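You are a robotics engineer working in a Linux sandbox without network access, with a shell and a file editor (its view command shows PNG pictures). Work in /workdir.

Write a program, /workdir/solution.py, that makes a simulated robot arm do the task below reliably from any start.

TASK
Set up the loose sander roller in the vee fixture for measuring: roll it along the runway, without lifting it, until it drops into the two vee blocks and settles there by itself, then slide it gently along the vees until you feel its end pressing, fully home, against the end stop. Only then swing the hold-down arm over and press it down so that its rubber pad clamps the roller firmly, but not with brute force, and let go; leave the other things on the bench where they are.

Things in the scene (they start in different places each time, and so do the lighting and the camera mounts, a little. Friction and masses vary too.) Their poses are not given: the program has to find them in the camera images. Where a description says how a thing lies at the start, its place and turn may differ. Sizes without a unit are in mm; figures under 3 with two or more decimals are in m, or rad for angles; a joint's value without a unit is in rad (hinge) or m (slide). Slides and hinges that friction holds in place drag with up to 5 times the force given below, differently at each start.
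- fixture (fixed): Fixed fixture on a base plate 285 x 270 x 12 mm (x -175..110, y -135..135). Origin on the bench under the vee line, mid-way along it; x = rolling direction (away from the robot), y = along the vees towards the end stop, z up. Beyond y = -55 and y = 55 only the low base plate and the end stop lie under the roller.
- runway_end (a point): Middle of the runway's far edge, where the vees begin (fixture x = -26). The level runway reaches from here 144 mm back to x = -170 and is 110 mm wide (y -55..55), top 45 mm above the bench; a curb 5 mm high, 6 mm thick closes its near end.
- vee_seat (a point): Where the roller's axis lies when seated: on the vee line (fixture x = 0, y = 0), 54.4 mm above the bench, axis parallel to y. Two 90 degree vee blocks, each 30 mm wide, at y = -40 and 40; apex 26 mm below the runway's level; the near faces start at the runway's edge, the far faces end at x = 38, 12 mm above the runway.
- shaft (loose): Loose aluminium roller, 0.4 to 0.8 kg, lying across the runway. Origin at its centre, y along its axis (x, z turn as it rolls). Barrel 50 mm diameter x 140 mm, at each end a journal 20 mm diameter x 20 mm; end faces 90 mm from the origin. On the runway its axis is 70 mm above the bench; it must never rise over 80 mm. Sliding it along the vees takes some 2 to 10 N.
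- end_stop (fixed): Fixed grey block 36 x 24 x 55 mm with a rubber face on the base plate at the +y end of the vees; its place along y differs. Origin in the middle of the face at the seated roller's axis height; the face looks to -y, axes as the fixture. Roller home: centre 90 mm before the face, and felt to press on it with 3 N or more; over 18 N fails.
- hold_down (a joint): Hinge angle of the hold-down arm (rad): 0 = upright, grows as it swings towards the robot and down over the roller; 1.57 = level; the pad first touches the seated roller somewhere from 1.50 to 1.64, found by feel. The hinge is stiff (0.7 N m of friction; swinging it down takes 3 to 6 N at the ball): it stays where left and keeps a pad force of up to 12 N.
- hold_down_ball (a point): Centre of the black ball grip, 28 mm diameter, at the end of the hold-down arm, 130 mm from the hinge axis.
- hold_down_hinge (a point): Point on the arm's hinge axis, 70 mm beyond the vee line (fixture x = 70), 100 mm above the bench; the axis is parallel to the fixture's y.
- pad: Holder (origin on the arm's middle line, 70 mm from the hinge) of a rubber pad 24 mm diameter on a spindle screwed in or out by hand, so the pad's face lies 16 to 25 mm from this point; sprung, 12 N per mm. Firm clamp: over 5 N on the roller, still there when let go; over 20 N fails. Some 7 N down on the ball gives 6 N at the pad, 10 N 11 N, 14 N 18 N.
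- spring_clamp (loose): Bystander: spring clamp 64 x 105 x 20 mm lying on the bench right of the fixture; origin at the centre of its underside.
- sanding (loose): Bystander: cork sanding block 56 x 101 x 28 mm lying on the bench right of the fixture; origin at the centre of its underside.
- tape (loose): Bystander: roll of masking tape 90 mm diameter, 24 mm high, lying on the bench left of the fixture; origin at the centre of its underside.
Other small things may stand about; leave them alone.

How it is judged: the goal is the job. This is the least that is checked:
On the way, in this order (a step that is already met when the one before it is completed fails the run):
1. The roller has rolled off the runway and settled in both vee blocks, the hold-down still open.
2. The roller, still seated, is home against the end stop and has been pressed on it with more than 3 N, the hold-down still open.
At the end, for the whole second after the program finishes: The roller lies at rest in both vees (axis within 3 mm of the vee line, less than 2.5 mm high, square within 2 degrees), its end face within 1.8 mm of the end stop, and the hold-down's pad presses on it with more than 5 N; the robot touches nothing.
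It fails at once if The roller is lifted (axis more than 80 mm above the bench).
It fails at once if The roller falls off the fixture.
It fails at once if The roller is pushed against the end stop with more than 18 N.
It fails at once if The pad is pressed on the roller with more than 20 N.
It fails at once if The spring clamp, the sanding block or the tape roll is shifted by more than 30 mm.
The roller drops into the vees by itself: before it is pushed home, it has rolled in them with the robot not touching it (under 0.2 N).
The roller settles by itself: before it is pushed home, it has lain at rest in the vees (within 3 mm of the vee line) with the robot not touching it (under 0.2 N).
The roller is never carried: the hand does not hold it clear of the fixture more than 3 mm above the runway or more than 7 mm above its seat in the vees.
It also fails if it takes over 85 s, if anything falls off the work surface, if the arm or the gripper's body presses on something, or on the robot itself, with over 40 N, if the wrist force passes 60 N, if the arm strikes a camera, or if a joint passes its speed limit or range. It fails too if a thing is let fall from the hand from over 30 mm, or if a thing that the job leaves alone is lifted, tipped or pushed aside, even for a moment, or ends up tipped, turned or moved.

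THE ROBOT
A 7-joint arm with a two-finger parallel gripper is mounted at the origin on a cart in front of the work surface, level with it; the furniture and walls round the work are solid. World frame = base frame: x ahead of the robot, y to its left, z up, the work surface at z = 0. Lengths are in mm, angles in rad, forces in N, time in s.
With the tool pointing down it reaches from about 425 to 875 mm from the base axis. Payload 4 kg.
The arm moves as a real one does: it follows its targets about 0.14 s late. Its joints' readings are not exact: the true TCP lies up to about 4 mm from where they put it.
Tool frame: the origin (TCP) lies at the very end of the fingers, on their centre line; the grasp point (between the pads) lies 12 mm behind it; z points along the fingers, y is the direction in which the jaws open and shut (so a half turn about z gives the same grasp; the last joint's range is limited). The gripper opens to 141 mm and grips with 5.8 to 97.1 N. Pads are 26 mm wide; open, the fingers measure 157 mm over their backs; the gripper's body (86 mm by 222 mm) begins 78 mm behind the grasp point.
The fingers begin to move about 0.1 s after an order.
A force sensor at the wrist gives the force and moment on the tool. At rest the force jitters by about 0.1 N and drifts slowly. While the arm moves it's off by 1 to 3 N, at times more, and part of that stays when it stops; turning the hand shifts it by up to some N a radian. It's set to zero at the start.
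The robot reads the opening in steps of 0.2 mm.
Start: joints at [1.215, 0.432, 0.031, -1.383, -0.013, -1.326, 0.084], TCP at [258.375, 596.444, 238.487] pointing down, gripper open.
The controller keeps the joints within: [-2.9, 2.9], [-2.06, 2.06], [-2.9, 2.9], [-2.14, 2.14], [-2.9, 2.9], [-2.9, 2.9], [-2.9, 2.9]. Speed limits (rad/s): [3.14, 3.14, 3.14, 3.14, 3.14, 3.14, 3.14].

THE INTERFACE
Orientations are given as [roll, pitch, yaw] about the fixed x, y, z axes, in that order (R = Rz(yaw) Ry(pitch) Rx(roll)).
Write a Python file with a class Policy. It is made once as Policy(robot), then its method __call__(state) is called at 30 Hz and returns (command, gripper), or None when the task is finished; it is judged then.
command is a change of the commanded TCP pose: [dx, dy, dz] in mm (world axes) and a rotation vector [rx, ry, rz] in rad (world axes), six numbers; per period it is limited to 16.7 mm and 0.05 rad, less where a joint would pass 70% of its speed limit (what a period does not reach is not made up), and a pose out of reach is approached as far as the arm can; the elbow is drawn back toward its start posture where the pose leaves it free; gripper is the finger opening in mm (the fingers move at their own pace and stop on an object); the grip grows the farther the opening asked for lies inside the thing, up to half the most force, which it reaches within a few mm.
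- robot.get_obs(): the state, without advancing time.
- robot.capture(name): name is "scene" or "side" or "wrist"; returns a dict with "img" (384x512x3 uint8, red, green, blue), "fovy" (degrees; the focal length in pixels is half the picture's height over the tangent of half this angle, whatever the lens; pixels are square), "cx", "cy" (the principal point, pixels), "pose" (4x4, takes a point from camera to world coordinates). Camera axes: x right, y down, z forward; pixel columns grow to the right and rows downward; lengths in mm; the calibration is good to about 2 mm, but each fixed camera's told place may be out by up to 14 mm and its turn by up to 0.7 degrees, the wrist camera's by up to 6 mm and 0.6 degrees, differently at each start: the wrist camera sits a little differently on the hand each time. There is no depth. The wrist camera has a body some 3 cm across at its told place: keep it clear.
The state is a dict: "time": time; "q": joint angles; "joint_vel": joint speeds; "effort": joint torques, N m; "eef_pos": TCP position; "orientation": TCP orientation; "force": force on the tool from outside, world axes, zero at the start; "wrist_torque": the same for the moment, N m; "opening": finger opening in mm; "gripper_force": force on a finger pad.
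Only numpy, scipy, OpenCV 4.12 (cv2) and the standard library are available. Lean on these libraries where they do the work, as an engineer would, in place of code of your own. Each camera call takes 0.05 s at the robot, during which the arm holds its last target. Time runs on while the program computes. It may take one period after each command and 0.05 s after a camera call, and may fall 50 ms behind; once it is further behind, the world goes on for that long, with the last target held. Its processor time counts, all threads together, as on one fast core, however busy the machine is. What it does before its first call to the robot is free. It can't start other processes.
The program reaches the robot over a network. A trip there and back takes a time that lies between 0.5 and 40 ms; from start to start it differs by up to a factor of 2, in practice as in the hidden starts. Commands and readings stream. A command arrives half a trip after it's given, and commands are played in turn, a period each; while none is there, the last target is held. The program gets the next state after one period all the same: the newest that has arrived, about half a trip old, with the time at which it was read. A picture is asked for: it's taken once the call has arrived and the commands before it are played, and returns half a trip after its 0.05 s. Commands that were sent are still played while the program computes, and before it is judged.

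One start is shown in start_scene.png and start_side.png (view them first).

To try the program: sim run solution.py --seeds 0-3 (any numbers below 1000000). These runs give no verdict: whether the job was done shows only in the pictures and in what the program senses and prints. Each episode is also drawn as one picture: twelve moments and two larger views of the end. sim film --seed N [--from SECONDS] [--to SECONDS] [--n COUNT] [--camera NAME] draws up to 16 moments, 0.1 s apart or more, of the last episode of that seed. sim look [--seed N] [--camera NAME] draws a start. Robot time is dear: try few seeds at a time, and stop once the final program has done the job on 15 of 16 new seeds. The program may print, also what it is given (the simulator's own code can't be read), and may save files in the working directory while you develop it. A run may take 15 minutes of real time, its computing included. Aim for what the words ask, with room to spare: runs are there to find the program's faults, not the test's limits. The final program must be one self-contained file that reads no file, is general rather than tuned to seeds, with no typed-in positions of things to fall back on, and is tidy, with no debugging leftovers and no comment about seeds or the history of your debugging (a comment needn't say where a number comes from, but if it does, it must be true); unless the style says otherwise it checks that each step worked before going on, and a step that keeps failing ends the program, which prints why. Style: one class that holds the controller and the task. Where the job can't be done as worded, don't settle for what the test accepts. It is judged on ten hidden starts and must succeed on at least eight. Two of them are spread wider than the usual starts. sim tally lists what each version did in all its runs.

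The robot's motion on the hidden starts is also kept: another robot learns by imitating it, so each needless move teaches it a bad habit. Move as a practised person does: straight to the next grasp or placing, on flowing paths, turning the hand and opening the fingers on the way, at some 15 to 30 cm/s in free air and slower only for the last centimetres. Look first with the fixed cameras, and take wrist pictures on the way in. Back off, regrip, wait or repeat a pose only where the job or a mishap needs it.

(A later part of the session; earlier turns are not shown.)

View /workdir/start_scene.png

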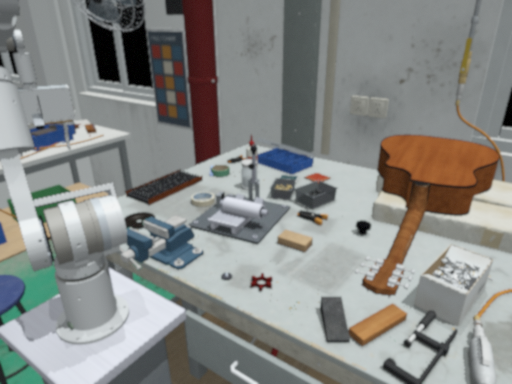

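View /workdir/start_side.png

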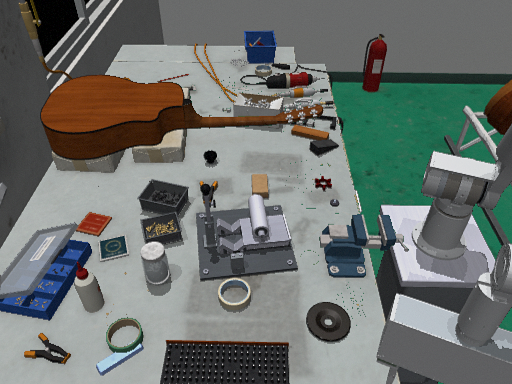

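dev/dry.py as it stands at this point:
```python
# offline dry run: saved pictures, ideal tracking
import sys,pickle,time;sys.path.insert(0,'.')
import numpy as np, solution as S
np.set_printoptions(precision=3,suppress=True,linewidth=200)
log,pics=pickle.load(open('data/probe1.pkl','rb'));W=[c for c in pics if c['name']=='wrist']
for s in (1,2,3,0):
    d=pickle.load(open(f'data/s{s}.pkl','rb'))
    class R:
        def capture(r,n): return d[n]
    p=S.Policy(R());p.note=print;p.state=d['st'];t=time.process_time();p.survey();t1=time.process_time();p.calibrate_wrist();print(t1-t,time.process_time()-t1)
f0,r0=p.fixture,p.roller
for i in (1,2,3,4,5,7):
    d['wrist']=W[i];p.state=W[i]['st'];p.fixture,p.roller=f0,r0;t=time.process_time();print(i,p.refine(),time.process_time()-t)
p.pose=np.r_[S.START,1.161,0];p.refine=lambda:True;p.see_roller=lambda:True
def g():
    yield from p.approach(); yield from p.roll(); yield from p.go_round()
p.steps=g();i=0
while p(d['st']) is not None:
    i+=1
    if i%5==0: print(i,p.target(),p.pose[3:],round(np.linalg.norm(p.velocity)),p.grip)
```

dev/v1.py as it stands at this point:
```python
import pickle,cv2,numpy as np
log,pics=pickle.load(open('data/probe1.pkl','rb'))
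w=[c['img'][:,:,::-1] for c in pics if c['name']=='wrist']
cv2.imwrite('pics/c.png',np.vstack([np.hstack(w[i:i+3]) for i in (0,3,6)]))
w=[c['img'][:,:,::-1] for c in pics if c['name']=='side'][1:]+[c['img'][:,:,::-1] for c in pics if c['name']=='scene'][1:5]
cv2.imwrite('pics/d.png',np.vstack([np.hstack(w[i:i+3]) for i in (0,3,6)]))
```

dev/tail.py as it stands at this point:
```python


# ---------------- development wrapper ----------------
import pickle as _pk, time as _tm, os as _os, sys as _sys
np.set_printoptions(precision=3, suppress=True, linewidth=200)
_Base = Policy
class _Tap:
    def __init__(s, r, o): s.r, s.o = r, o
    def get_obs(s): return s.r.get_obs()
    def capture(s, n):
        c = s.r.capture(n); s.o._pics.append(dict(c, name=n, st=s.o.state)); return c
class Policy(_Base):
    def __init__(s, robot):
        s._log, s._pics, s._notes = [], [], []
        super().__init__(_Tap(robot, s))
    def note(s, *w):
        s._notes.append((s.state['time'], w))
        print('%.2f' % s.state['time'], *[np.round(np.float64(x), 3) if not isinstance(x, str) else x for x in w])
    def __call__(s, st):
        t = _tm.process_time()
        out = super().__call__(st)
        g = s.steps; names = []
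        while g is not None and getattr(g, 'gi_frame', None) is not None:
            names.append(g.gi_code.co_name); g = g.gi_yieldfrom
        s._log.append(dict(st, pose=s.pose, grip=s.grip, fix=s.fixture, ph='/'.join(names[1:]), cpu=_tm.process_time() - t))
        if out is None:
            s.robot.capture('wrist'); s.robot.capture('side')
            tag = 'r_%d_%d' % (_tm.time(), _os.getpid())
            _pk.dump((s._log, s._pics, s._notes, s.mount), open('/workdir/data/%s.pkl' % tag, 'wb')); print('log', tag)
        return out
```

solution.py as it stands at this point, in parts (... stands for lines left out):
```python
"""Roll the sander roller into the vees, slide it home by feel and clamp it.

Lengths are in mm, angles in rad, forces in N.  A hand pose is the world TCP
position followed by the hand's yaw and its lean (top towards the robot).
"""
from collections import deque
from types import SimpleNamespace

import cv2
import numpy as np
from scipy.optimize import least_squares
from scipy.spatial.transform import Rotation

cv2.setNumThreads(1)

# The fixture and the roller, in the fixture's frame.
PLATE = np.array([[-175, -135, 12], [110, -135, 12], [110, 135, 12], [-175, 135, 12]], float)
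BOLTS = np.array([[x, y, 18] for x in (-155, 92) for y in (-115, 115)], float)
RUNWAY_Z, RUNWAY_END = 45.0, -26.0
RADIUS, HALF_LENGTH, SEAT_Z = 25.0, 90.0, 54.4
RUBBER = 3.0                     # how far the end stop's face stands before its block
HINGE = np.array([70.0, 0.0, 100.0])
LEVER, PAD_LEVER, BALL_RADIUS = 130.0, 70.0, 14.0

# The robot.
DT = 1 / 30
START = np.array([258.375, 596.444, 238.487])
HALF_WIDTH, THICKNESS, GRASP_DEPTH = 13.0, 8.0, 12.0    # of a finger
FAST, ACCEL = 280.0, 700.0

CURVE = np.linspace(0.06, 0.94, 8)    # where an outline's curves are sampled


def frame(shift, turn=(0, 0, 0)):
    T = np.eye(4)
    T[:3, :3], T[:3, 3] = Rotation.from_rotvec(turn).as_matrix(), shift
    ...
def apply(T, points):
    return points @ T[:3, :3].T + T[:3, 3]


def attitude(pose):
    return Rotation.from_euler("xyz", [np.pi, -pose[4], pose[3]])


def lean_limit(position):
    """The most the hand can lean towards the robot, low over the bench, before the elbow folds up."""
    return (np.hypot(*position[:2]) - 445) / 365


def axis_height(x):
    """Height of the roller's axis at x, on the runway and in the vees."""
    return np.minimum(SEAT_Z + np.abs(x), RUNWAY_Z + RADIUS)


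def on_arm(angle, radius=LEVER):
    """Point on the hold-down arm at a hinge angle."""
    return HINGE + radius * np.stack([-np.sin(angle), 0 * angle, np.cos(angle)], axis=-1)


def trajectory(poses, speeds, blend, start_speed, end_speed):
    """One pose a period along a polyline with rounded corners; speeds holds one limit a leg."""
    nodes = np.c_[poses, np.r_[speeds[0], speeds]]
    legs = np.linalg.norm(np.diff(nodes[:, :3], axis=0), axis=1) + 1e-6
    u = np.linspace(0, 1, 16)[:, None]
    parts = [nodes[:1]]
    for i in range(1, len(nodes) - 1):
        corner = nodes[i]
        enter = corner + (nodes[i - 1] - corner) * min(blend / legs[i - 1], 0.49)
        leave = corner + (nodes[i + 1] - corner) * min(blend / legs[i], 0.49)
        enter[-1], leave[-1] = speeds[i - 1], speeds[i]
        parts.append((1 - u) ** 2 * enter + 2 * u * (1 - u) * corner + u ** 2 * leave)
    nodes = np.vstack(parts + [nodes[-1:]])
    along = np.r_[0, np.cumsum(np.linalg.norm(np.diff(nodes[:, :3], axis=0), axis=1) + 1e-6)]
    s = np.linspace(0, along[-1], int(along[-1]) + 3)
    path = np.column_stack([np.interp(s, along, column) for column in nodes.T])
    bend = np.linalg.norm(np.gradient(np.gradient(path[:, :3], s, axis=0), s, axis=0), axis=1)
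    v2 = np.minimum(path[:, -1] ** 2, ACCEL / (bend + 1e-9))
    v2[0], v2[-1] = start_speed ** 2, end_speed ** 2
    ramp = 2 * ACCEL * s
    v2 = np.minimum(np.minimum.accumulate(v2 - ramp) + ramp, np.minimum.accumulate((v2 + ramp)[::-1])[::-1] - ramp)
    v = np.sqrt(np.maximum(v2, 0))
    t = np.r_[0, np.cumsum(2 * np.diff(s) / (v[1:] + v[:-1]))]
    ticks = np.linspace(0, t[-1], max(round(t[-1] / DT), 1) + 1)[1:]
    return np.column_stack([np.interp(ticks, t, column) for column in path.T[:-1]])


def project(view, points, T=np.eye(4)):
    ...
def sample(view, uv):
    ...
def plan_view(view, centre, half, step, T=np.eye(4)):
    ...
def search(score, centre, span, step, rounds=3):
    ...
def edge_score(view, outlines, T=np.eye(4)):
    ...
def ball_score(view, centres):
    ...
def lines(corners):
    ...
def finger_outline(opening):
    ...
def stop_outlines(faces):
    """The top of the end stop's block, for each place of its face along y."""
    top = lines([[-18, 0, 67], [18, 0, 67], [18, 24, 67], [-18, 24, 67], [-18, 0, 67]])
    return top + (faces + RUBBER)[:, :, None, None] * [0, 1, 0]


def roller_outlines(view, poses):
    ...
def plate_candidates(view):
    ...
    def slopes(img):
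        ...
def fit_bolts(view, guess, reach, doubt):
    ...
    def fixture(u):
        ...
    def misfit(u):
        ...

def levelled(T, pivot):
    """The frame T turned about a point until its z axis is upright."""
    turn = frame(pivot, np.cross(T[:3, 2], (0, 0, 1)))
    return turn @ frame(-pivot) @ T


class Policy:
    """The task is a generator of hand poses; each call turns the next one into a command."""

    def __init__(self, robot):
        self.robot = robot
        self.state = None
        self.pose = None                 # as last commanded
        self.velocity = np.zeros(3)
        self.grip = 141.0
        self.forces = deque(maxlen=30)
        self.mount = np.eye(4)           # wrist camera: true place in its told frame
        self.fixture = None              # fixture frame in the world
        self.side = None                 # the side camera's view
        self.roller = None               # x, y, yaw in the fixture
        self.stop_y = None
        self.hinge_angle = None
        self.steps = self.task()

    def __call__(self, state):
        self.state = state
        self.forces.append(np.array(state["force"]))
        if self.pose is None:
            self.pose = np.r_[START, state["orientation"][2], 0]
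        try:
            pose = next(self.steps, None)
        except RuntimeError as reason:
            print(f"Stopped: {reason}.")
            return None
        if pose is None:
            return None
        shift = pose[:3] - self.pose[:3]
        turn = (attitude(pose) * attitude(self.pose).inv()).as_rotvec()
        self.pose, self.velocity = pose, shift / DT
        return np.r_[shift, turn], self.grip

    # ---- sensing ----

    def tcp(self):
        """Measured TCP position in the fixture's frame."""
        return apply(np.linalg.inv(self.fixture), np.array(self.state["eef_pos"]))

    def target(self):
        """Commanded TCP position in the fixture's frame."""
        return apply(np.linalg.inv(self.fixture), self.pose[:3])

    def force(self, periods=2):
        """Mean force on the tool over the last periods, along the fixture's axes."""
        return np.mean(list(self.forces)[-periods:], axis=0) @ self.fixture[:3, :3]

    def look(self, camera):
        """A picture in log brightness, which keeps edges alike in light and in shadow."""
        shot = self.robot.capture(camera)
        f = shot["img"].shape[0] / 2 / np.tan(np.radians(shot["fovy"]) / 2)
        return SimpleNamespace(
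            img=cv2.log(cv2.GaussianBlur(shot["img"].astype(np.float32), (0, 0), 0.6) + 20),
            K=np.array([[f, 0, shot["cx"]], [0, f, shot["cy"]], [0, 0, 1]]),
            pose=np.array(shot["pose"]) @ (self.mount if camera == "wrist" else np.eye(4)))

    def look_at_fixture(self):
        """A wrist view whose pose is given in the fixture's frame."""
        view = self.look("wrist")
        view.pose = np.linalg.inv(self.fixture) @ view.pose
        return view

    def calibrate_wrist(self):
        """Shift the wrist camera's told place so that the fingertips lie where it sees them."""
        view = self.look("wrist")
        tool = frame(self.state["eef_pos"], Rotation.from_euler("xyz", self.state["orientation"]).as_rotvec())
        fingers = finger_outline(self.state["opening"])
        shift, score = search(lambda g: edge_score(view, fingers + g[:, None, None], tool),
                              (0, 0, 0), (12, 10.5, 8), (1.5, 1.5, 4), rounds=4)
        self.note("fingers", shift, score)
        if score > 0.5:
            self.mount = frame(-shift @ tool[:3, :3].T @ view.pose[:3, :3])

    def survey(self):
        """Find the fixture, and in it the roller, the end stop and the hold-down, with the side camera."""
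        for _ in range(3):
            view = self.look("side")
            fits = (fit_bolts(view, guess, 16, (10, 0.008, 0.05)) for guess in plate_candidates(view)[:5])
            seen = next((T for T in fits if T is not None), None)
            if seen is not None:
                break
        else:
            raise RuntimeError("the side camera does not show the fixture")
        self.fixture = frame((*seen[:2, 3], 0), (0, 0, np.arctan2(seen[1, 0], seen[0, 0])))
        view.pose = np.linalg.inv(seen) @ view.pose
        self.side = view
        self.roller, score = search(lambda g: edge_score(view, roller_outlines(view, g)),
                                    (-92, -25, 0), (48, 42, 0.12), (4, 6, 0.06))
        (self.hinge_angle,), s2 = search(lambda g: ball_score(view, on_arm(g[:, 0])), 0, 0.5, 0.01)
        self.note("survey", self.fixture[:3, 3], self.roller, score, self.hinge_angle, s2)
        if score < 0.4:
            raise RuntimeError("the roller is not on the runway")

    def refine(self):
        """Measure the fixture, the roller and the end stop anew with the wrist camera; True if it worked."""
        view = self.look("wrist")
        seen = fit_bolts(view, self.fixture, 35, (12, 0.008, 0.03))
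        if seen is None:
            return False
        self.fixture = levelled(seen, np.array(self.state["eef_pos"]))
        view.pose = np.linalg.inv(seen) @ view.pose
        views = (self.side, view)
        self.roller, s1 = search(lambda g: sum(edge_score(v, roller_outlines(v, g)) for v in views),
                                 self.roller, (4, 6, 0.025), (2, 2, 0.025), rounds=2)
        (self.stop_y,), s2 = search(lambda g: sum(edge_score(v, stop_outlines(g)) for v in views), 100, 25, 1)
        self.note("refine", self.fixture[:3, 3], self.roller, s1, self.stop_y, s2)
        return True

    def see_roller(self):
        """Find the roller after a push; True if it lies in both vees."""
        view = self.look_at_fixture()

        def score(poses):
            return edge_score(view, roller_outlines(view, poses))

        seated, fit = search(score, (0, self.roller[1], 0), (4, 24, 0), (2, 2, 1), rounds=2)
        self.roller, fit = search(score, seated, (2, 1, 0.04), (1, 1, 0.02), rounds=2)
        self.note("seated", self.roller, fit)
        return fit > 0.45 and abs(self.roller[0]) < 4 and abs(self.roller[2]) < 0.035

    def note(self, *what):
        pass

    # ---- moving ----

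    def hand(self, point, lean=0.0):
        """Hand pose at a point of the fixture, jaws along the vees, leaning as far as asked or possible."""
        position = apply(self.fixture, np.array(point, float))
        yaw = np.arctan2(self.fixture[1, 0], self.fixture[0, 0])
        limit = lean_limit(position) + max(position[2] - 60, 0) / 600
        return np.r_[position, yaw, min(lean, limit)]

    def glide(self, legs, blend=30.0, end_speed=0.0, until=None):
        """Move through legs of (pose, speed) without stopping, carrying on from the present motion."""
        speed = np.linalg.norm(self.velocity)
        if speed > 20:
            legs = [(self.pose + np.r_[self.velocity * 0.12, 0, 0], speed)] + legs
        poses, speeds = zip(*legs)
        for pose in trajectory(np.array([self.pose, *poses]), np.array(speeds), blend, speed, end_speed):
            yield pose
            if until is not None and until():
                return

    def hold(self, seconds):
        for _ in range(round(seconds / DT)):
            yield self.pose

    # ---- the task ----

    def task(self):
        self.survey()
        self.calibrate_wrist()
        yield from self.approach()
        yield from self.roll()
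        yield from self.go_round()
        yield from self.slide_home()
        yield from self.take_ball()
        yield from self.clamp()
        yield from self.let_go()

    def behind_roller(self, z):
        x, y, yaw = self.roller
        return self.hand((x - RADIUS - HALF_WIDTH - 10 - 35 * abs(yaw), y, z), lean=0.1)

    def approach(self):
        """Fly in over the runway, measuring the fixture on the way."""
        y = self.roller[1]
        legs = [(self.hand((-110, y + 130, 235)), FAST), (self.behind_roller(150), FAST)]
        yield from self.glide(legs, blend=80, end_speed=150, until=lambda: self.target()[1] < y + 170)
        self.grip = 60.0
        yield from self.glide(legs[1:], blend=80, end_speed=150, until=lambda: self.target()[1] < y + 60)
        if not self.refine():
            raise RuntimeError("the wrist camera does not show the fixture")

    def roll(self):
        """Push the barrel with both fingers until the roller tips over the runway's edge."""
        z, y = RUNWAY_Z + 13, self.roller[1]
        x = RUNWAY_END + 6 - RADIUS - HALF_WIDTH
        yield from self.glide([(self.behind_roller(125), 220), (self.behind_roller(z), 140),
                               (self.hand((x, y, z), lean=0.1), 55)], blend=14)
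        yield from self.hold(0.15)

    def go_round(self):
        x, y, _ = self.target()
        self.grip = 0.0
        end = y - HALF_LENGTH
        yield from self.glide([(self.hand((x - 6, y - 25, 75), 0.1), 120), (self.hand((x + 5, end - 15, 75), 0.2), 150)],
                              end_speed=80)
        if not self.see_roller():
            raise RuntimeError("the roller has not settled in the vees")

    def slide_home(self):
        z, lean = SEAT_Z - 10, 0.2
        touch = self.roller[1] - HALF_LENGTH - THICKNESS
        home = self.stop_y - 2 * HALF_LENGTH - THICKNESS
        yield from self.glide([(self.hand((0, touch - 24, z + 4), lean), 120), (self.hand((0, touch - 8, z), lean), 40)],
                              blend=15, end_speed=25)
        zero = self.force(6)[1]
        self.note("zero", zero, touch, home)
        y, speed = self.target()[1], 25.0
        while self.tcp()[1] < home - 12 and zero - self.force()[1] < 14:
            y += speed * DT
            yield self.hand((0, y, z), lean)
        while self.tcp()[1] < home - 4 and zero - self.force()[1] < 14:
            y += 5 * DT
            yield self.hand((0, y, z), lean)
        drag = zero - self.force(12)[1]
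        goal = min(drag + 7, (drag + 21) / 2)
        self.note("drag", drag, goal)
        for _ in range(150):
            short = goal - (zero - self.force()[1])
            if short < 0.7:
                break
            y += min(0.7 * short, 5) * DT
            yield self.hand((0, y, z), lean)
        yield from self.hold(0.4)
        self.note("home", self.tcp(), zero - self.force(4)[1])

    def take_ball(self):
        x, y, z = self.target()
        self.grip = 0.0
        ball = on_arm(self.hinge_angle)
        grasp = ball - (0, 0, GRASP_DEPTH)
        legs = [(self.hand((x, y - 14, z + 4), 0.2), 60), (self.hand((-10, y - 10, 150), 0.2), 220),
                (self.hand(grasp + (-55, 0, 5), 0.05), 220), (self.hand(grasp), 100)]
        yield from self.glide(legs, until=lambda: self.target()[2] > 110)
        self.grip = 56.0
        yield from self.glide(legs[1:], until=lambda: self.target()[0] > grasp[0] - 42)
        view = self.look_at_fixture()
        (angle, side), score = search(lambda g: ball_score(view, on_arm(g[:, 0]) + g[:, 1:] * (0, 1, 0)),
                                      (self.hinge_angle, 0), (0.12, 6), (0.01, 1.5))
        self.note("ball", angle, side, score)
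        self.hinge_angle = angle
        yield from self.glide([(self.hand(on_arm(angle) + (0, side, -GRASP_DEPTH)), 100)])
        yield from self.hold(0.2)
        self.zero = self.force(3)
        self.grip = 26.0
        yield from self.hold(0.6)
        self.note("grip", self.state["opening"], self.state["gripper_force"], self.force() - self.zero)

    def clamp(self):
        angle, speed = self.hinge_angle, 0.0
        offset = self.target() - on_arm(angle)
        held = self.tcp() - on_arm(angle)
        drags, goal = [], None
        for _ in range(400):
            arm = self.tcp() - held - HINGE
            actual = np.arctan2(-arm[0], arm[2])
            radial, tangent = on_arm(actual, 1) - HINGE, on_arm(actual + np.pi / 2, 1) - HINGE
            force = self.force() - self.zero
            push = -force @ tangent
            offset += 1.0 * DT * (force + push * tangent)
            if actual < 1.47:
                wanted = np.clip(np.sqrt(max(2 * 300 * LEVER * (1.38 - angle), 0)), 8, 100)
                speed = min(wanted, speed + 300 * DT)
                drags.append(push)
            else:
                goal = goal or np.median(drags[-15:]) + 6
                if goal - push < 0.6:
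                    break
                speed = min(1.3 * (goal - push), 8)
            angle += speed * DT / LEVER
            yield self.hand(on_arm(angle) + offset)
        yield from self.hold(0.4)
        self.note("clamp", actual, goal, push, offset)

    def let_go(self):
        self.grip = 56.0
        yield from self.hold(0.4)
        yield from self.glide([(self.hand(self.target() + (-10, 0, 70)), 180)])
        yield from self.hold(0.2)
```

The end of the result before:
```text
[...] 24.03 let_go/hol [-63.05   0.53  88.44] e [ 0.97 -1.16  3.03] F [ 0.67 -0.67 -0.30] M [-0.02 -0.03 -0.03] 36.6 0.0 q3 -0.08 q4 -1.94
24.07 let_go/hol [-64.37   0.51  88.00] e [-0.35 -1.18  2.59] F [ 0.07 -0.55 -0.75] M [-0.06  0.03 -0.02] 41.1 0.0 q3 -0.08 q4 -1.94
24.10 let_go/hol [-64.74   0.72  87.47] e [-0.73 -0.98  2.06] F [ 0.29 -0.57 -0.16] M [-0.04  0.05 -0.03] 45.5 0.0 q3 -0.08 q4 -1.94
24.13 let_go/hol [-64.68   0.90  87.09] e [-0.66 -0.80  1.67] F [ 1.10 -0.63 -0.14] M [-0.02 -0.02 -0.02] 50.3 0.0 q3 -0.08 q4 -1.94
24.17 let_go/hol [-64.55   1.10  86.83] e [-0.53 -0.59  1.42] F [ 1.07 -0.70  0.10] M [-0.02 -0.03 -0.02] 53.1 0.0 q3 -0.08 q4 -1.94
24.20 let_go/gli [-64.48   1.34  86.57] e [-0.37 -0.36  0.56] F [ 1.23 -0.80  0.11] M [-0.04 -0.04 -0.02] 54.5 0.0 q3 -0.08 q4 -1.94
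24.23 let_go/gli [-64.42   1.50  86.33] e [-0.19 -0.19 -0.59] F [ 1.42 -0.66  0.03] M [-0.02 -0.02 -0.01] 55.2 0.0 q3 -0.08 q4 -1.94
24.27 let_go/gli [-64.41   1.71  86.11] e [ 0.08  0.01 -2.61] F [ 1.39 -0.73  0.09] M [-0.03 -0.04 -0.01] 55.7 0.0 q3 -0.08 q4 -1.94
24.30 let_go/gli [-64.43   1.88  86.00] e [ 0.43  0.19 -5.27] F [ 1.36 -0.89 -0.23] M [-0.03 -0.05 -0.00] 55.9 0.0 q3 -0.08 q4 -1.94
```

```bash
cd /workdir; cat > dev/ov.py <<'E'
import sys,pickle;sys.path.insert(0,'.')
import numpy as np, solution as S, cv2
np.set_printoptions(precision=3,suppress=True,linewidth=220)
log,pics,notes,mount=pickle.load(open('data/run0.pkl','rb'));fix=log[-1]['fix']
plog,pp=pickle.load(open('data/probe1.pkl','rb'));W=[c for c in pp if c['name']=='wrist']
def view(c):
    class R:
        def capture(r,n): return c
    p=S.Policy(R());p.mount=mount;p.fixture=fix;return p.look_at_fixture()
def draw(shot,v,curves,z=2):
    im=cv2.resize(shot['img'][:280,:,::-1],None,fx=z,fy=z,interpolation=cv2.INTER_CUBIC)
    for c in curves:
        for p in S.project(v,c).reshape(-1,2): cv2.circle(im,tuple(np.int32((p+.5)*z)),1,(0,0,255),-1)
    return im
ims=[]
for c,x in [(pics[2],-78),(pics[3],0),(W[6],-78),(W[7],-78),(W[8],0),(pics[4],0)]:
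    v=view(c);f=lambda g:S.edge_score(v,S.roller_outlines(v,g))
    r,s=S.search(f,(x,-25,0),(6,40,.08),(2,2,.02));print(r,s,'seat',S.search(f,(0,-25,0),(4,24,0),(2,2,1)))
    ims.append(draw(c,v,[S.roller_outlines(v,r[None]),S.BOLTS,S.stop_outlines(np.array([[100.]])),S.on_arm(np.array([-.153]))]))
cv2.imwrite('pics/c.png',np.vstack([np.hstack(ims[i:i+2]) for i in (0,2,4)]))
E
python3 dev/ov.py
```

View /workdir/pics/c.png

```text
[-80.    -25.48    0.052] 0.47936615 seat (array([ -2.88, -12.68,   0.  ]), np.float32(0.2601814))
[ -0.8   -21.32    0.008] 0.6077956 seat (array([ -0.8, -21. ,   0. ]), np.float32(0.5939255))
[-79.2   -25.48    0.063] 0.5122518 seat (array([ -2.56, -45.  ,   0.  ]), np.float32(0.2455499))
[-79.2   -25.      0.063] 0.47705492 seat (array([ -4.8, -45. ,   0. ]), np.float32(0.25976598))
[ 7.92  12.76   0.064] 0.39955974 seat (array([ -3.2, -36.2,   0. ]), np.float32(0.26581308))
[-1.12  11.     0.006] 0.5406769 seat (array([ 0., -5.,  0.]), np.float32(0.3154576))
```

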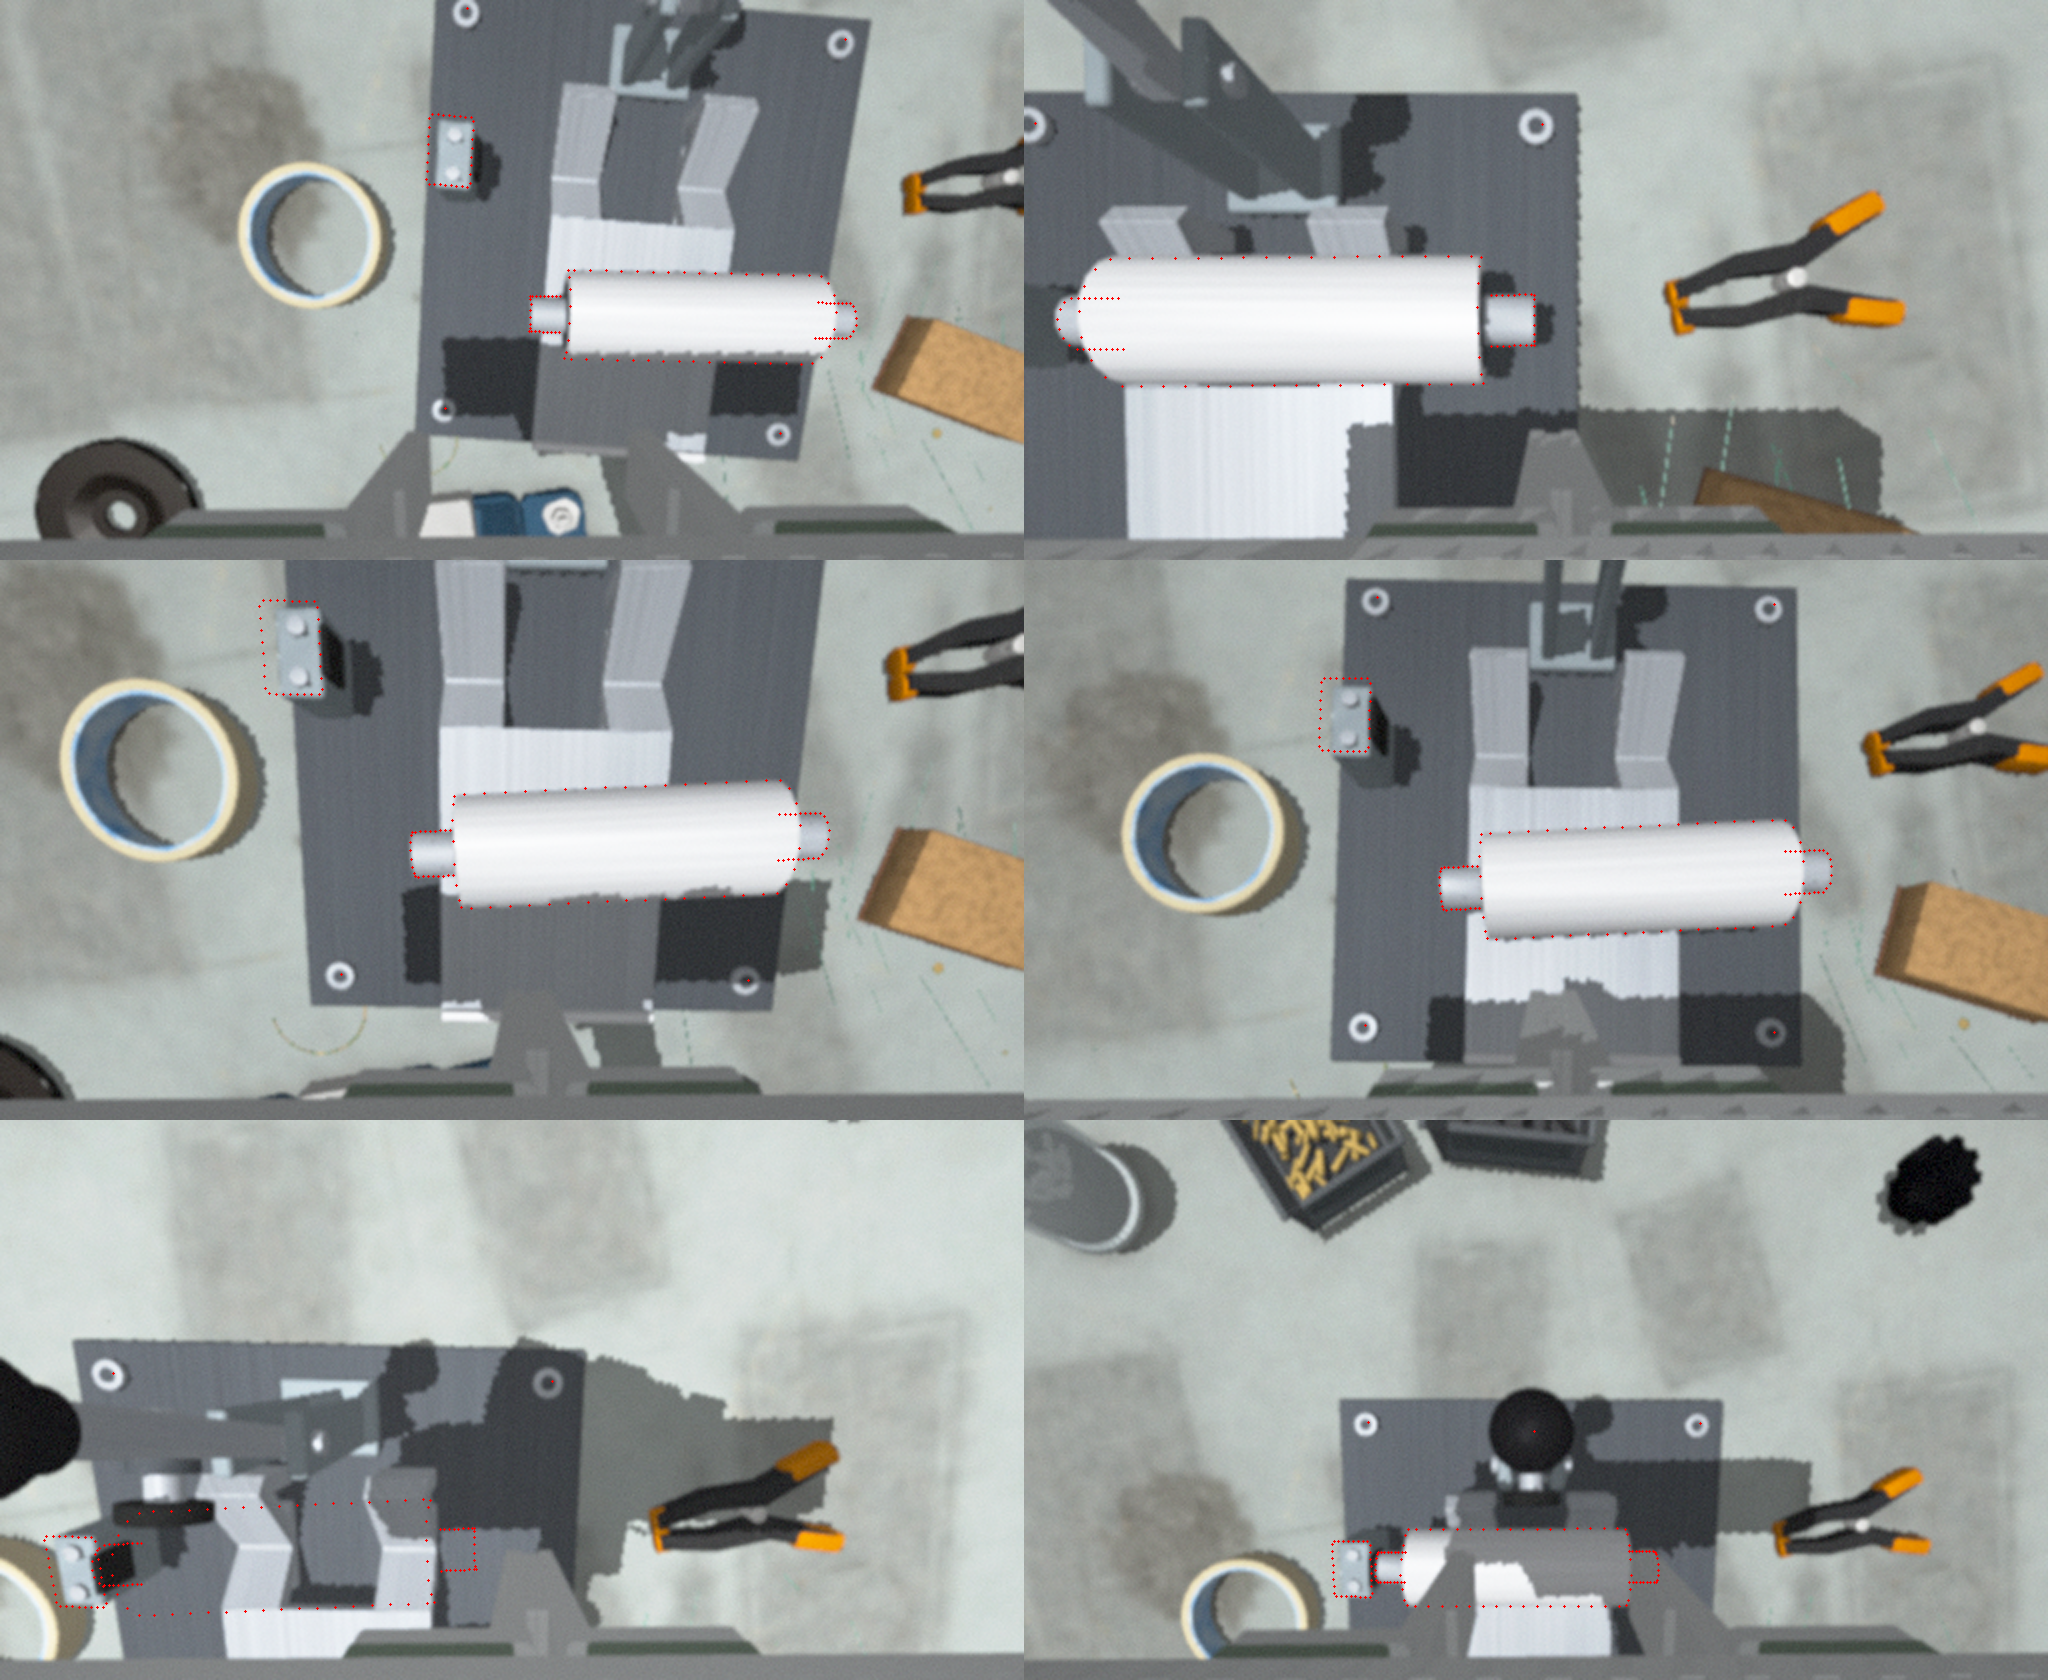

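```bash
cd /workdir; python3 - <<'E'
s=open('solution.py').read()
head=s[:s.index('class Policy:')]
head=head.replace('''position followed by the hand's yaw and its lean (top towards the robot).''','''position followed by the hand's yaw, its lean (top towards the robot) and the
finger opening.''')
head=head.replace('RUBBER = 3.0 ','RUBBER = 4.0 ').replace('[18, 24, 67], [-18, 24, 67]','[18, 20, 67], [-18, 20, 67]')
head=head.replace('LEVER, PAD_LEVER, BALL_RADIUS = 130.0, 70.0, 14.0','LEVER, BALL_RADIUS = 130.0, 14.0')
head=head.replace('''FAST, ACCEL = 280.0, 700.0
''','''LAG = 0.18                       # from a command to the reading that shows it, s
FAST, ACCEL = 280.0, 700.0

# The job.
ROLL_OPENING, BALL_OPENING, BALL_GRIP = 60.0, 54.0, 25.5
SLIDE_LEAN = 0.2                 # keeps the gripper's body off the upright hold-down
STOP_PRESS, STOP_RANGE = 7.0, (3.0, 18.0)
CLAMP_PRESS = 6.0                # on the ball, over the hinge's drag: 11 N at the pad
PAD_RANGE = (1.50, 1.64)         # hinge angles at which the pad may first touch
''')
a=head.index('def lean_limit');b=head.index('def axis_height')
head=head[:a]+'''def lean_limit(position):
    """The most the hand can lean towards the robot at a TCP position before the elbow folds up."""
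    return (np.hypot(*position[:2]) - 445) / 365 + max(position[2] - 60, 0) / 700


'''+head[b:]
a=head.index('def trajectory');b=head.index('    along = np.r_')
head=head[:a]+'''def trajectory(start, legs, start_speed, end_speed):
    """One pose a period along legs of (pose, speed limit, size of the rounded corner at that pose)."""
    poses, speeds, blends = (np.array(column, float) for column in zip(*legs))
    nodes = np.c_[np.vstack([start, poses]), np.r_[speeds[0], speeds]]
    lengths = np.linalg.norm(np.diff(nodes[:, :3], axis=0), axis=1) + 1e-6
    share = np.full(len(legs), 0.49)
    share[[0, -1]] = 0.95
    u = np.linspace(0, 1, 24)[:, None]
    parts = [nodes[:1]]
    for i, corner in enumerate(nodes[1:-1]):
        enter = corner + (nodes[i] - corner) * min(blends[i] / lengths[i], share[i])
        leave = corner + (nodes[i + 2] - corner) * min(blends[i] / lengths[i + 1], share[i + 1])
        enter[-1], leave[-1] = speeds[i], speeds[i + 1]
        parts.append((1 - u) ** 2 * enter + 2 * u * (1 - u) * corner + u ** 2 * leave)
    nodes = np.vstack(parts + [nodes[-1:]])
'''+head[b:]
head=head.replace('''    bend = np.linalg.norm(np.gradient(np.gradient(path[:, :3], s, axis=0), s, axis=0), axis=1)
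''','''    turning = np.linalg.norm(np.gradient(np.gradient(path[:, :3], s, axis=0), s, axis=0), axis=1)
    bend = uniform_filter1d(turning, 5)
''').replace('from scipy.optimize','from scipy.ndimage import uniform_filter1d\nfrom scipy.optimize')
body='''class Policy:
    """The task is a generator of hand poses; each call turns the next one into a command."""

    def __init__(self, robot):
        self.robot = robot
        self.state = None
        self.pose = None                 # as last commanded
        self.velocity = np.zeros(3)
        self.forces = deque(maxlen=30)
        self.mount = np.eye(4)           # wrist camera: true place in its told frame
        self.fixture = None              # fixture frame in the world
        self.side = None                 # the side camera's view, posed in the fixture's frame
        self.side_pose = None
        self.roller = None               # x, y, yaw in the fixture
        self.stop_y = None
        self.hinge_angle = None
        self.steps = self.task()

    def __call__(self, state):
        self.state = state
        self.forces.append(np.array(state["force"]))
        if self.pose is None:
            self.pose = np.r_[START, state["orientation"][2], 0, state["opening"]]
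        try:
            pose = next(self.steps, None)
        except RuntimeError as reason:
            print(f"Stopped: {reason}.")
            return None
        if pose is None:
            return None
        shift = pose[:3] - self.pose[:3]
        turn = (attitude(pose) * attitude(self.pose).inv()).as_rotvec()
        self.pose, self.velocity = pose, shift / DT
        return np.r_[shift, turn], pose[5]

    def note(self, *what):
        pass

    # ---- sensing ----

    def tcp(self):
        """Measured TCP position in the fixture's frame."""
        return apply(np.linalg.inv(self.fixture), np.array(self.state["eef_pos"]))

    def target(self):
        """Commanded TCP position in the fixture's frame."""
        return apply(np.linalg.inv(self.fixture), self.pose[:3])

    def force(self, periods=2):
        """Mean force on the tool over the last periods, along the fixture's axes."""
        return np.mean(list(self.forces)[-periods:], axis=0) @ self.fixture[:3, :3]

    def look(self, camera, within=np.eye(4)):
        """A view posed in the given frame, in log brightness so that edges are alike in light and shadow."""
        shot = self.robot.capture(camera)
        f = shot["img"].shape[0] / 2 / np.tan(np.radians(shot["fovy"]) / 2)
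        return SimpleNamespace(
            img=cv2.log(cv2.GaussianBlur(shot["img"].astype(np.float32), (0, 0), 0.6) + 20),
            K=np.array([[f, 0, shot["cx"]], [0, f, shot["cy"]], [0, 0, 1]]),
            pose=np.linalg.inv(within) @ shot["pose"] @ (self.mount if camera == "wrist" else np.eye(4)))

    def calibrate_wrist(self):
        """Shift the wrist camera's told place so that the fingertips lie where it sees them."""
        tool = frame(self.state["eef_pos"], Rotation.from_euler("xyz", self.state["orientation"]).as_rotvec())
        view = self.look("wrist", tool)
        fingers = finger_outline(self.state["opening"])
        shift, score = search(lambda g: edge_score(view, fingers + g[:, None, None]),
                              (0, 0, 0), (12, 10.5, 8), (1.5, 1.5, 4), rounds=4)
        self.note("fingers", shift, score)
        if score > 0.5:
            self.mount = frame(-shift @ view.pose[:3, :3])

    def survey(self):
        """Find the fixture, and in it the roller and the hold-down, with the side camera."""
        for _ in range(3):
            view = self.look("side")
            fits = (fit_bolts(view, guess, 16, (10, 0.008, 0.05)) for guess in plate_candidates(view)[:5])
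            seen = next((T for T in fits if T is not None), None)
            if seen is not None:
                break
        else:
            raise RuntimeError("the side camera does not show the fixture")
        self.fixture = frame((*seen[:2, 3], 0), (0, 0, np.arctan2(seen[1, 0], seen[0, 0])))
        view.pose = np.linalg.inv(seen) @ view.pose
        self.side = view
        self.find_roller((-92, -25, 0), (48, 42, 0.12))
        (self.hinge_angle,), s2 = search(lambda g: ball_score(view, on_arm(g[:, 0])), 0, 0.5, 0.01)
        self.note("survey", self.fixture[:3, 3], np.arctan2(seen[1, 0], seen[0, 0]), self.hinge_angle, s2)

    def find_roller(self, centre, span):
        self.roller, score = search(lambda g: edge_score(self.side, roller_outlines(self.side, g)),
                                    centre, span, (4, 6, 0.06))
        self.note("roller", self.roller, score)
        if score < 0.4:
            raise RuntimeError("the side camera does not show the roller on the fixture")

    def refine(self):
        """Measure the fixture, the roller and the end stop with the wrist camera; True if it worked."""
        view = self.look("wrist")
        seen = fit_bolts(view, self.fixture, 35, (12, 0.008, 0.03))
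        if seen is None:
            return False
        self.fixture = levelled(seen, np.array(self.state["eef_pos"]))
        view.pose = np.linalg.inv(seen) @ view.pose
        views = (self.side, view)
        self.roller, s1 = search(lambda g: sum(edge_score(v, roller_outlines(v, g)) for v in views),
                                 self.roller, (4, 10, 0.025), (2, 2, 0.025), rounds=2)
        (self.stop_y,), s2 = search(lambda g: sum(edge_score(v, stop_outlines(g)) for v in views), 100, 25, 1)
        self.note("refine", self.fixture[:3, 3], self.roller, s1, self.stop_y, s2)
        return True

    def seated(self):
        """Whether the wrist camera shows the roller square in both vees; if so, its place is kept."""
        view = self.look("wrist", self.fixture)

        def score(poses):
            return edge_score(view, roller_outlines(view, poses))

        rough, _ = search(score, (0, self.roller[1], 0), (4, 20, 0), (2, 2, 1), rounds=1)
        (x, y, yaw), fit = search(score, rough, (2, 2, 0.04), (1, 1, 0.02), rounds=2)
        self.note("seated", x, y, yaw, fit)
        if fit < 0.42 or abs(x) > 3.5 or abs(yaw) > 0.035:
            return False
        self.roller = np.array([x, y, yaw])
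        return True

    def find_ball(self):
        """The ball's centre by the wrist camera, or by the side camera if that does not show it."""
        view = self.look("wrist", self.fixture)
        (angle, y), score = search(lambda g: ball_score(view, on_arm(g[:, 0]) + g[:, 1:] * (0, 1, 0)),
                                   (self.hinge_angle, 0), (0.15, 6), (0.01, 1.5))
        self.note("ball", angle, y, score)
        if score < 1.0:
            return on_arm(self.hinge_angle)
        self.hinge_angle = angle
        return on_arm(angle) + (0, y, 0)

    # ---- moving ----

    def hand(self, point, opening, lean=0.0):
        """Hand pose at a point of the fixture, jaws along the vees, leaning as asked if reach allows."""
        position = apply(self.fixture, np.array(point, float))
        yaw = np.arctan2(self.fixture[1, 0], self.fixture[0, 0])
        return np.r_[position, yaw, min(lean, lean_limit(position)), opening]

    def glide(self, *legs, end_speed=0.0, until=lambda: False):
        """Move along legs (see trajectory) without stopping, carrying on from the present motion."""
        speed = np.linalg.norm(self.velocity)
        if speed > 20:
            ahead = min(0.2 * speed, 0.4 * np.linalg.norm(legs[0][0][:3] - self.pose[:3]))
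            legs = ((self.pose + np.r_[self.velocity / speed * ahead, 0, 0, 0], speed, ahead), *legs)
        for pose in trajectory(self.pose, legs, speed, end_speed):
            yield pose
            if until():
                return

    def hold(self, seconds, opening=None):
        for _ in range(round(seconds / DT)):
            yield self.pose if opening is None else np.r_[self.pose[:5], opening]

    # ---- the task ----

    def task(self):
        self.survey()
        self.calibrate_wrist()
        yield from self.approach()
        yield from self.roll()
        yield from self.slide_home()
        unloaded = yield from self.take_ball()
        yield from self.clamp(unloaded)
        yield from self.let_go()

    def approach(self):
        """Fly in over the runway and measure the fixture on the way down."""
        x, y, _ = self.roller
        yield from self.glide((self.hand((-100, 45, 235), 110), FAST, 110),
                              (self.hand((x - 50, y, 110), ROLL_OPENING), FAST, 0),
                              end_speed=150, until=lambda: self.target()[2] < 215)
        if self.refine():
            return
        for height in (240, 280):
            yield from self.glide((self.hand((-100, 0, height), 141), 150, 0))
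            yield from self.hold(0.3)
            if self.refine():
                return
        raise RuntimeError("the wrist camera does not show the fixture")

    def stroke(self):
        """Set the roller going and move on round to its free end.

        The fingers grip too well to slip on the barrel, so a level push would skid it.  They brush
        forward and upward instead, as its near side moves when it rolls.
        """
        x, y, yaw = self.roller
        x -= RADIUS + HALF_WIDTH + 7 + (ROLL_OPENING / 2 + THICKNESS) * abs(yaw)
        low = RUNWAY_Z + 7
        lean = self.hand((x, y, low), ROLL_OPENING)[4]
        x += 22 * lean
        end = y - HALF_LENGTH - THICKNESS - 22
        yield from self.glide((self.hand((x - 2, y, 112), ROLL_OPENING, lean), 240, 30),
                              (self.hand((x, y, low), ROLL_OPENING, lean), 140, 3),
                              (self.hand((x + 54, y, low + 58), ROLL_OPENING, lean), 145, 22),
                              (self.hand((-30, end, 105), 0, SLIDE_LEAN), 200, 30),
                              (self.hand((-10, end, 60), 0, SLIDE_LEAN), 130, 0),
                              end_speed=80, until=lambda: self.target()[1] < end + 5 and self.target()[2] < 85)
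        return end

    def roll(self):
        """Roll the roller into the vees and see it lie there; another stroke if it stops short."""
        for _ in range(4):
            end = yield from self.stroke()
            if self.seated():
                return
            yield from self.glide((self.hand((-20, end, 72), 0, SLIDE_LEAN), 100, 0))
            for _ in range(2):
                yield from self.hold(0.5)
                if self.seated():
                    yield from self.hold(0.3)
                    return
            self.side.img = self.look("side").img
            self.find_roller((-64, self.roller[1], 0), (72, 18, 0.12))
            if abs(self.roller[0]) < 3 and abs(self.roller[2]) < 0.035:
                return
            if self.roller[0] > RUNWAY_END + 4:
                raise RuntimeError("the roller has left the runway but does not lie in both vees")
            yield from self.glide((self.hand((-40, end, 125), 0), 150, 0), end_speed=80)
        raise RuntimeError("the roller keeps stopping short of the vees")

    def slide_home(self):
        """Push the roller's end with the shut fingers until the force rises over its sliding drag."""
        z, reach = SEAT_Z - 10, HALF_LENGTH + THICKNESS + 1.5
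        touch, home = self.roller[1] - reach, self.stop_y - HALF_LENGTH - reach
        yield from self.glide((self.hand((0, touch - 18, z), 0, SLIDE_LEAN), 120, 12),
                              (self.hand((0, touch - 1, z), 0, SLIDE_LEAN), 30, 0), end_speed=30)
        unloaded = self.force(5)
        self.note("zero", unloaded, touch, home)
        y, drags, drag = self.target()[1], [], 10.0
        for _ in range(round(12 / DT)):
            at, (_, push, lift) = self.tcp()[1], unloaded - self.force()
            if touch + 3 < at < home - 3:
                drags.append(push)
                drag = np.median(drags)
            short = min(drag + STOP_PRESS, (drag + sum(STOP_RANGE)) / 2) - push
            if short < 0.7 and (at > home - 6 or push > STOP_RANGE[1] - 2):
                break
            speed = 30 if at < home - 11 and short > 2 else np.clip(2 * short, 3, 8)
            y += speed * DT
            z = max(z - 3 * DT * max(lift - 0.7, 0), SEAT_Z - 15)    # never prise the end upward
            yield self.hand((0, y, z), 0, SLIDE_LEAN)
        yield from self.hold(0.2)
        pressed = (unloaded - self.force(4))[1] - drag
        self.note("home", self.tcp(), drag, pressed)
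        if pressed < STOP_RANGE[0] or abs(self.tcp()[1] - home) > 6:
            raise RuntimeError("the roller is not felt to press on the end stop")

    def take_ball(self):
        """Back off the roller's end, rise to the ball and grip it; returns the force reading without load."""
        y = self.tcp()[1] - 12
        depth = np.array([0, 0, GRASP_DEPTH])
        grasp = on_arm(self.hinge_angle) - depth
        yield from self.glide((self.hand((0, y, self.target()[2]), 0, SLIDE_LEAN), 80, 6),
                              (self.hand((-5, y, 125), 0, SLIDE_LEAN), 220, 45),
                              (self.hand(grasp - (60, 0, 0), BALL_OPENING, 0.1), 240, 40),
                              (self.hand(grasp, BALL_OPENING), 120, 0),
                              until=lambda: self.target()[0] > grasp[0] - 45)
        for _ in range(2):
            grasp = self.find_ball() - depth
            yield from self.glide((self.hand(grasp, BALL_OPENING - 8), 110, 0))
            yield from self.hold(0.1)
            yield from self.hold(0.2, BALL_GRIP)
            unloaded = self.force(3)
            for _ in range(20):
                yield self.pose
                if self.state["gripper_force"] > 20:
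                    break
            self.note("grip", self.state["opening"], self.state["gripper_force"], self.force() - unloaded)
            if self.state["gripper_force"] > 15 and abs(self.state["opening"] - 2 * BALL_RADIUS) < 3:
                return unloaded
            yield from self.hold(0.3, BALL_OPENING)
            yield from self.glide((self.hand(grasp - (45, 0, -10), BALL_OPENING), 120, 0))
            yield from self.hold(0.3)
        raise RuntimeError("the fingers do not close on the hold-down's ball")

    def clamp(self, unloaded):
        """Swing the arm over, giving way across its arc, then press until the pad is felt to bear."""
        angle, speed, accel, creep = self.hinge_angle, 0.0, 350.0, 10.0
        held, offset = self.tcp() - on_arm(angle), self.target() - on_arm(angle)
        drags, drag = deque(maxlen=14), None
        for _ in range(round(15 / DT)):
            arm = self.tcp() - held - HINGE
            actual = np.arctan2(-arm[0], arm[2])
            tangent = on_arm(actual + np.pi / 2, 1) - HINGE
            force = self.force() - unloaded
            push = -force @ tangent
            if np.linalg.norm(force) > 50 or actual > PAD_RANGE[1] + 0.1:
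                break
            across = force + push * tangent
            offset += 1.5 * DT * (across - np.clip(across, -1.5, 1.5))
            if actual < PAD_RANGE[0] - 0.02:
                drags.append(push)
                drag = np.median(drags)
                room = LEVER * (PAD_RANGE[0] - 0.05 - actual) - LAG * speed
                speed = min(np.clip(5 * room, creep, 130), speed + accel * DT)
            elif push < drag + CLAMP_PRESS - 0.7:
                speed = np.clip(1.8 * (drag + CLAMP_PRESS - push), 2, creep)
            else:
                break
            angle += speed * DT / LEVER
            yield self.hand(on_arm(angle) + offset, BALL_GRIP)
        yield from self.hold(0.2)
        pressed = -(self.force(4) - unloaded) @ tangent - drag
        self.note("clamp", actual, drag, pressed, offset)
        if pressed < CLAMP_PRESS / 2 or actual < PAD_RANGE[0] - 0.02:
            yield from self.let_go()
            raise RuntimeError("the pad is not felt to bear on the roller")

    def let_go(self):
        """Take the arm's spring out without pulling on the ball, open, and lift the hand clear."""
        here = self.tcp()
        yield from self.glide((self.hand(here - (0, 0, 2), BALL_GRIP), 80, 0))
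        yield from self.hold(0.25, BALL_OPENING)
        yield from self.glide((self.hand(here + (-8, 0, 60), BALL_OPENING), 180, 0))
        yield from self.hold(0.2)
'''
open('solution.py','w').write(head+body.replace("        self.side_pose = None\n",""))
E
sed -i 's/grip=s.grip, //' dev/tail.py
cat > dev/dry.py <<'E'
import sys,pickle,time;sys.path.insert(0,'.')
import numpy as np, solution as S
np.set_printoptions(precision=2,suppress=True,linewidth=200)
log,pics,notes,mount=pickle.load(open('data/run0.pkl','rb'))
it=iter(pics)
class R:
    def capture(r,n): return next(it)
p=S.Policy(R());p.note=print;st=dict(log[0]);i=0;H=[]
while p(st) is not None and i<420:
    i+=1;H.append(p.pose[:3]);st=dict(st,eef_pos=H[max(len(H)-5,0)])
    if i%3==0 and i>50 and i<230: print(i,p.target(),p.pose[3:],round(np.linalg.norm(p.velocity)))
E
python3 dev/dry.py
```

```text
roller [-79.36 -31.     0.05] 0.6157275
survey [556.68 -74.8    0.  ] -0.18726704937256428 -0.15159999999999998 2.1333735
fingers [-5.26  1.96 -1.47] 0.7415689
51 [-210.54  239.28  236.21] [  0.28   0.   120.57] 280
54 [-196.71  214.96  236.06] [  0.22   0.   119.25] 280
57 [-182.87  190.64  235.91] [  0.16   0.   117.93] 280
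60 [-169.04  166.33  235.76] [  0.11   0.   116.6 ] 280
63 [-155.2   142.01  235.61] [  0.05   0.   115.28] 280
66 [-142.07  117.46  234.01] [ -0.01   0.   113.41] 278
69 [-131.31   93.7   229.13] [ -0.06   0.   110.38] 260
72 [-123.33   71.35  220.87] [ -0.1    0.   106.17] 248
refine [558.17 -85.39  -2.87] [-78.56 -26.2    0.06] 1.0627942 98.75999999999999 1.3731647
75 [-121.69   59.65  212.38] [ -0.13  -0.   102.62] 246
78 [-118.09   39.7   198.51] [ -0.13  -0.   100.38] 246
81 [-117.07   21.78  181.91] [-0.14 -0.   95.01] 244
84 [-118.63    6.4   163.16] [-0.15 -0.01 86.76] 243
87 [-122.18   -6.6   143.15] [-0.17 -0.01 76.41] 241
90 [-125.55  -18.1   122.5 ] [-0.18 -0.01 66.78] 236
93 [-127.09  -24.41  101.88] [-0.19 -0.02 61.5 ] 204
96 [-127.15  -26.17   84.75] [-0.19 -0.02 60.02] 156
99 [-126.69  -26.2    70.64] [-0.19 -0.02 60.  ] 141
102 [-126.29  -26.2    58.66] [-0.19 -0.02 60.  ] 98
105 [-125.43  -26.2    53.36] [-0.19 -0.02 60.  ] 37
108 [-121.07  -26.2    57.36] [-0.19 -0.02 60.  ] 80
111 [-112.54  -26.2    66.53] [-0.19 -0.02 60.  ] 145
114 [-102.62  -26.2    77.18] [-0.19 -0.02 60.  ] 146
117 [-92.7  -26.2   87.84] [-0.19 -0.02 60.  ] 146
120 [-82.68 -26.69  98.39] [-0.19 -0.02 59.76] 146
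123 [-73.62 -31.75 106.01] [-0.19 -0.01 57.23] 122
126 [-66.58 -42.45 109.1 ] [-0.19  0.01 51.88] 146
129 [-60.24 -59.93 108.59] [-0.19  0.04 43.13] 201
132 [-53.6  -78.87 107.81] [-0.19  0.08 33.67] 201
135 [-46.96 -97.81 107.02] [-0.19  0.11 24.2 ] 201
138 [ -40.33 -116.74  106.23] [-0.19  0.15 14.73] 201
141 [ -33.66 -132.53  103.02] [-0.19  0.18  6.84] 157
144 [ -26.98 -141.88   94.98] [-0.19  0.19  2.16] 140
147 [ -20.04 -145.95   82.4 ] [-0.19  0.2   0.13] 148
seated -1.0 -21.2 0.008 0.61544
150 [ -13.35 -146.78   69.21] [-0.19  0.2   0.11] 146
153 [  -7.13 -144.31   57.44] [-0.19  0.2   0.07] 129
156 [  -2.2  -138.88   48.43] [-0.19  0.2   0.02] 109
159 [  -0.23 -131.34   44.83] [-0.19  0.2   0.  ] 72
162 [  -0.   -126.78   44.4 ] [-0.19  0.2   0.  ] 36
165 [   0.   -123.73   44.4 ] [-0.19  0.2   0.  ] 30
zero [0. 0. 0.] -120.7 -90.74000000000001
168 [   0.  -120.7   44.4] [-0.19  0.2   0.  ] 30
171 [   0.  -117.7   44.4] [-0.19  0.2   0.  ] 30
174 [  -0.  -114.7   44.4] [-0.19  0.2   0.  ] 30
177 [   0.  -111.7   44.4] [-0.19  0.2   0.  ] 30
180 [   0.  -108.7   44.4] [-0.19  0.2   0.  ] 30
183 [   0.  -105.7   44.4] [-0.19  0.2   0.  ] 30
186 [   0.  -102.7   44.4] [-0.19  0.2   0.  ] 30
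189 [  0.  -99.7  44.4] [-0.19  0.2   0.  ] 30
192 [  0.   -97.43  44.4 ] [-0.19  0.2   0.  ] 8
195 [  0.   -96.63  44.4 ] [-0.19  0.2   0.  ] 8
198 [  0.   -95.83  44.4 ] [-0.19  0.2   0.  ] 8
201 [  0.   -95.03  44.4 ] [-0.19  0.2   0.  ] 8
204 [  0.   -94.23  44.4 ] [-0.19  0.2   0.  ] 8
207 [  0.   -93.43  44.4 ] [-0.19  0.2   0.  ] 8
210 [  0.   -92.63  44.4 ] [-0.19  0.2   0.  ] 8
213 [  0.   -91.83  44.4 ] [-0.19  0.2   0.  ] 8
216 [  0.   -91.03  44.4 ] [-0.19  0.2   0.  ] 8
219 [ -0.   -90.23  44.4 ] [-0.19  0.2   0.  ] 8
222 [ -0.   -89.43  44.4 ] [-0.19  0.2   0.  ] 8
225 [ -0.   -88.63  44.4 ] [-0.19  0.2   0.  ] 8
228 [ -0.   -87.83  44.4 ] [-0.19  0.2   0.  ] 8
```

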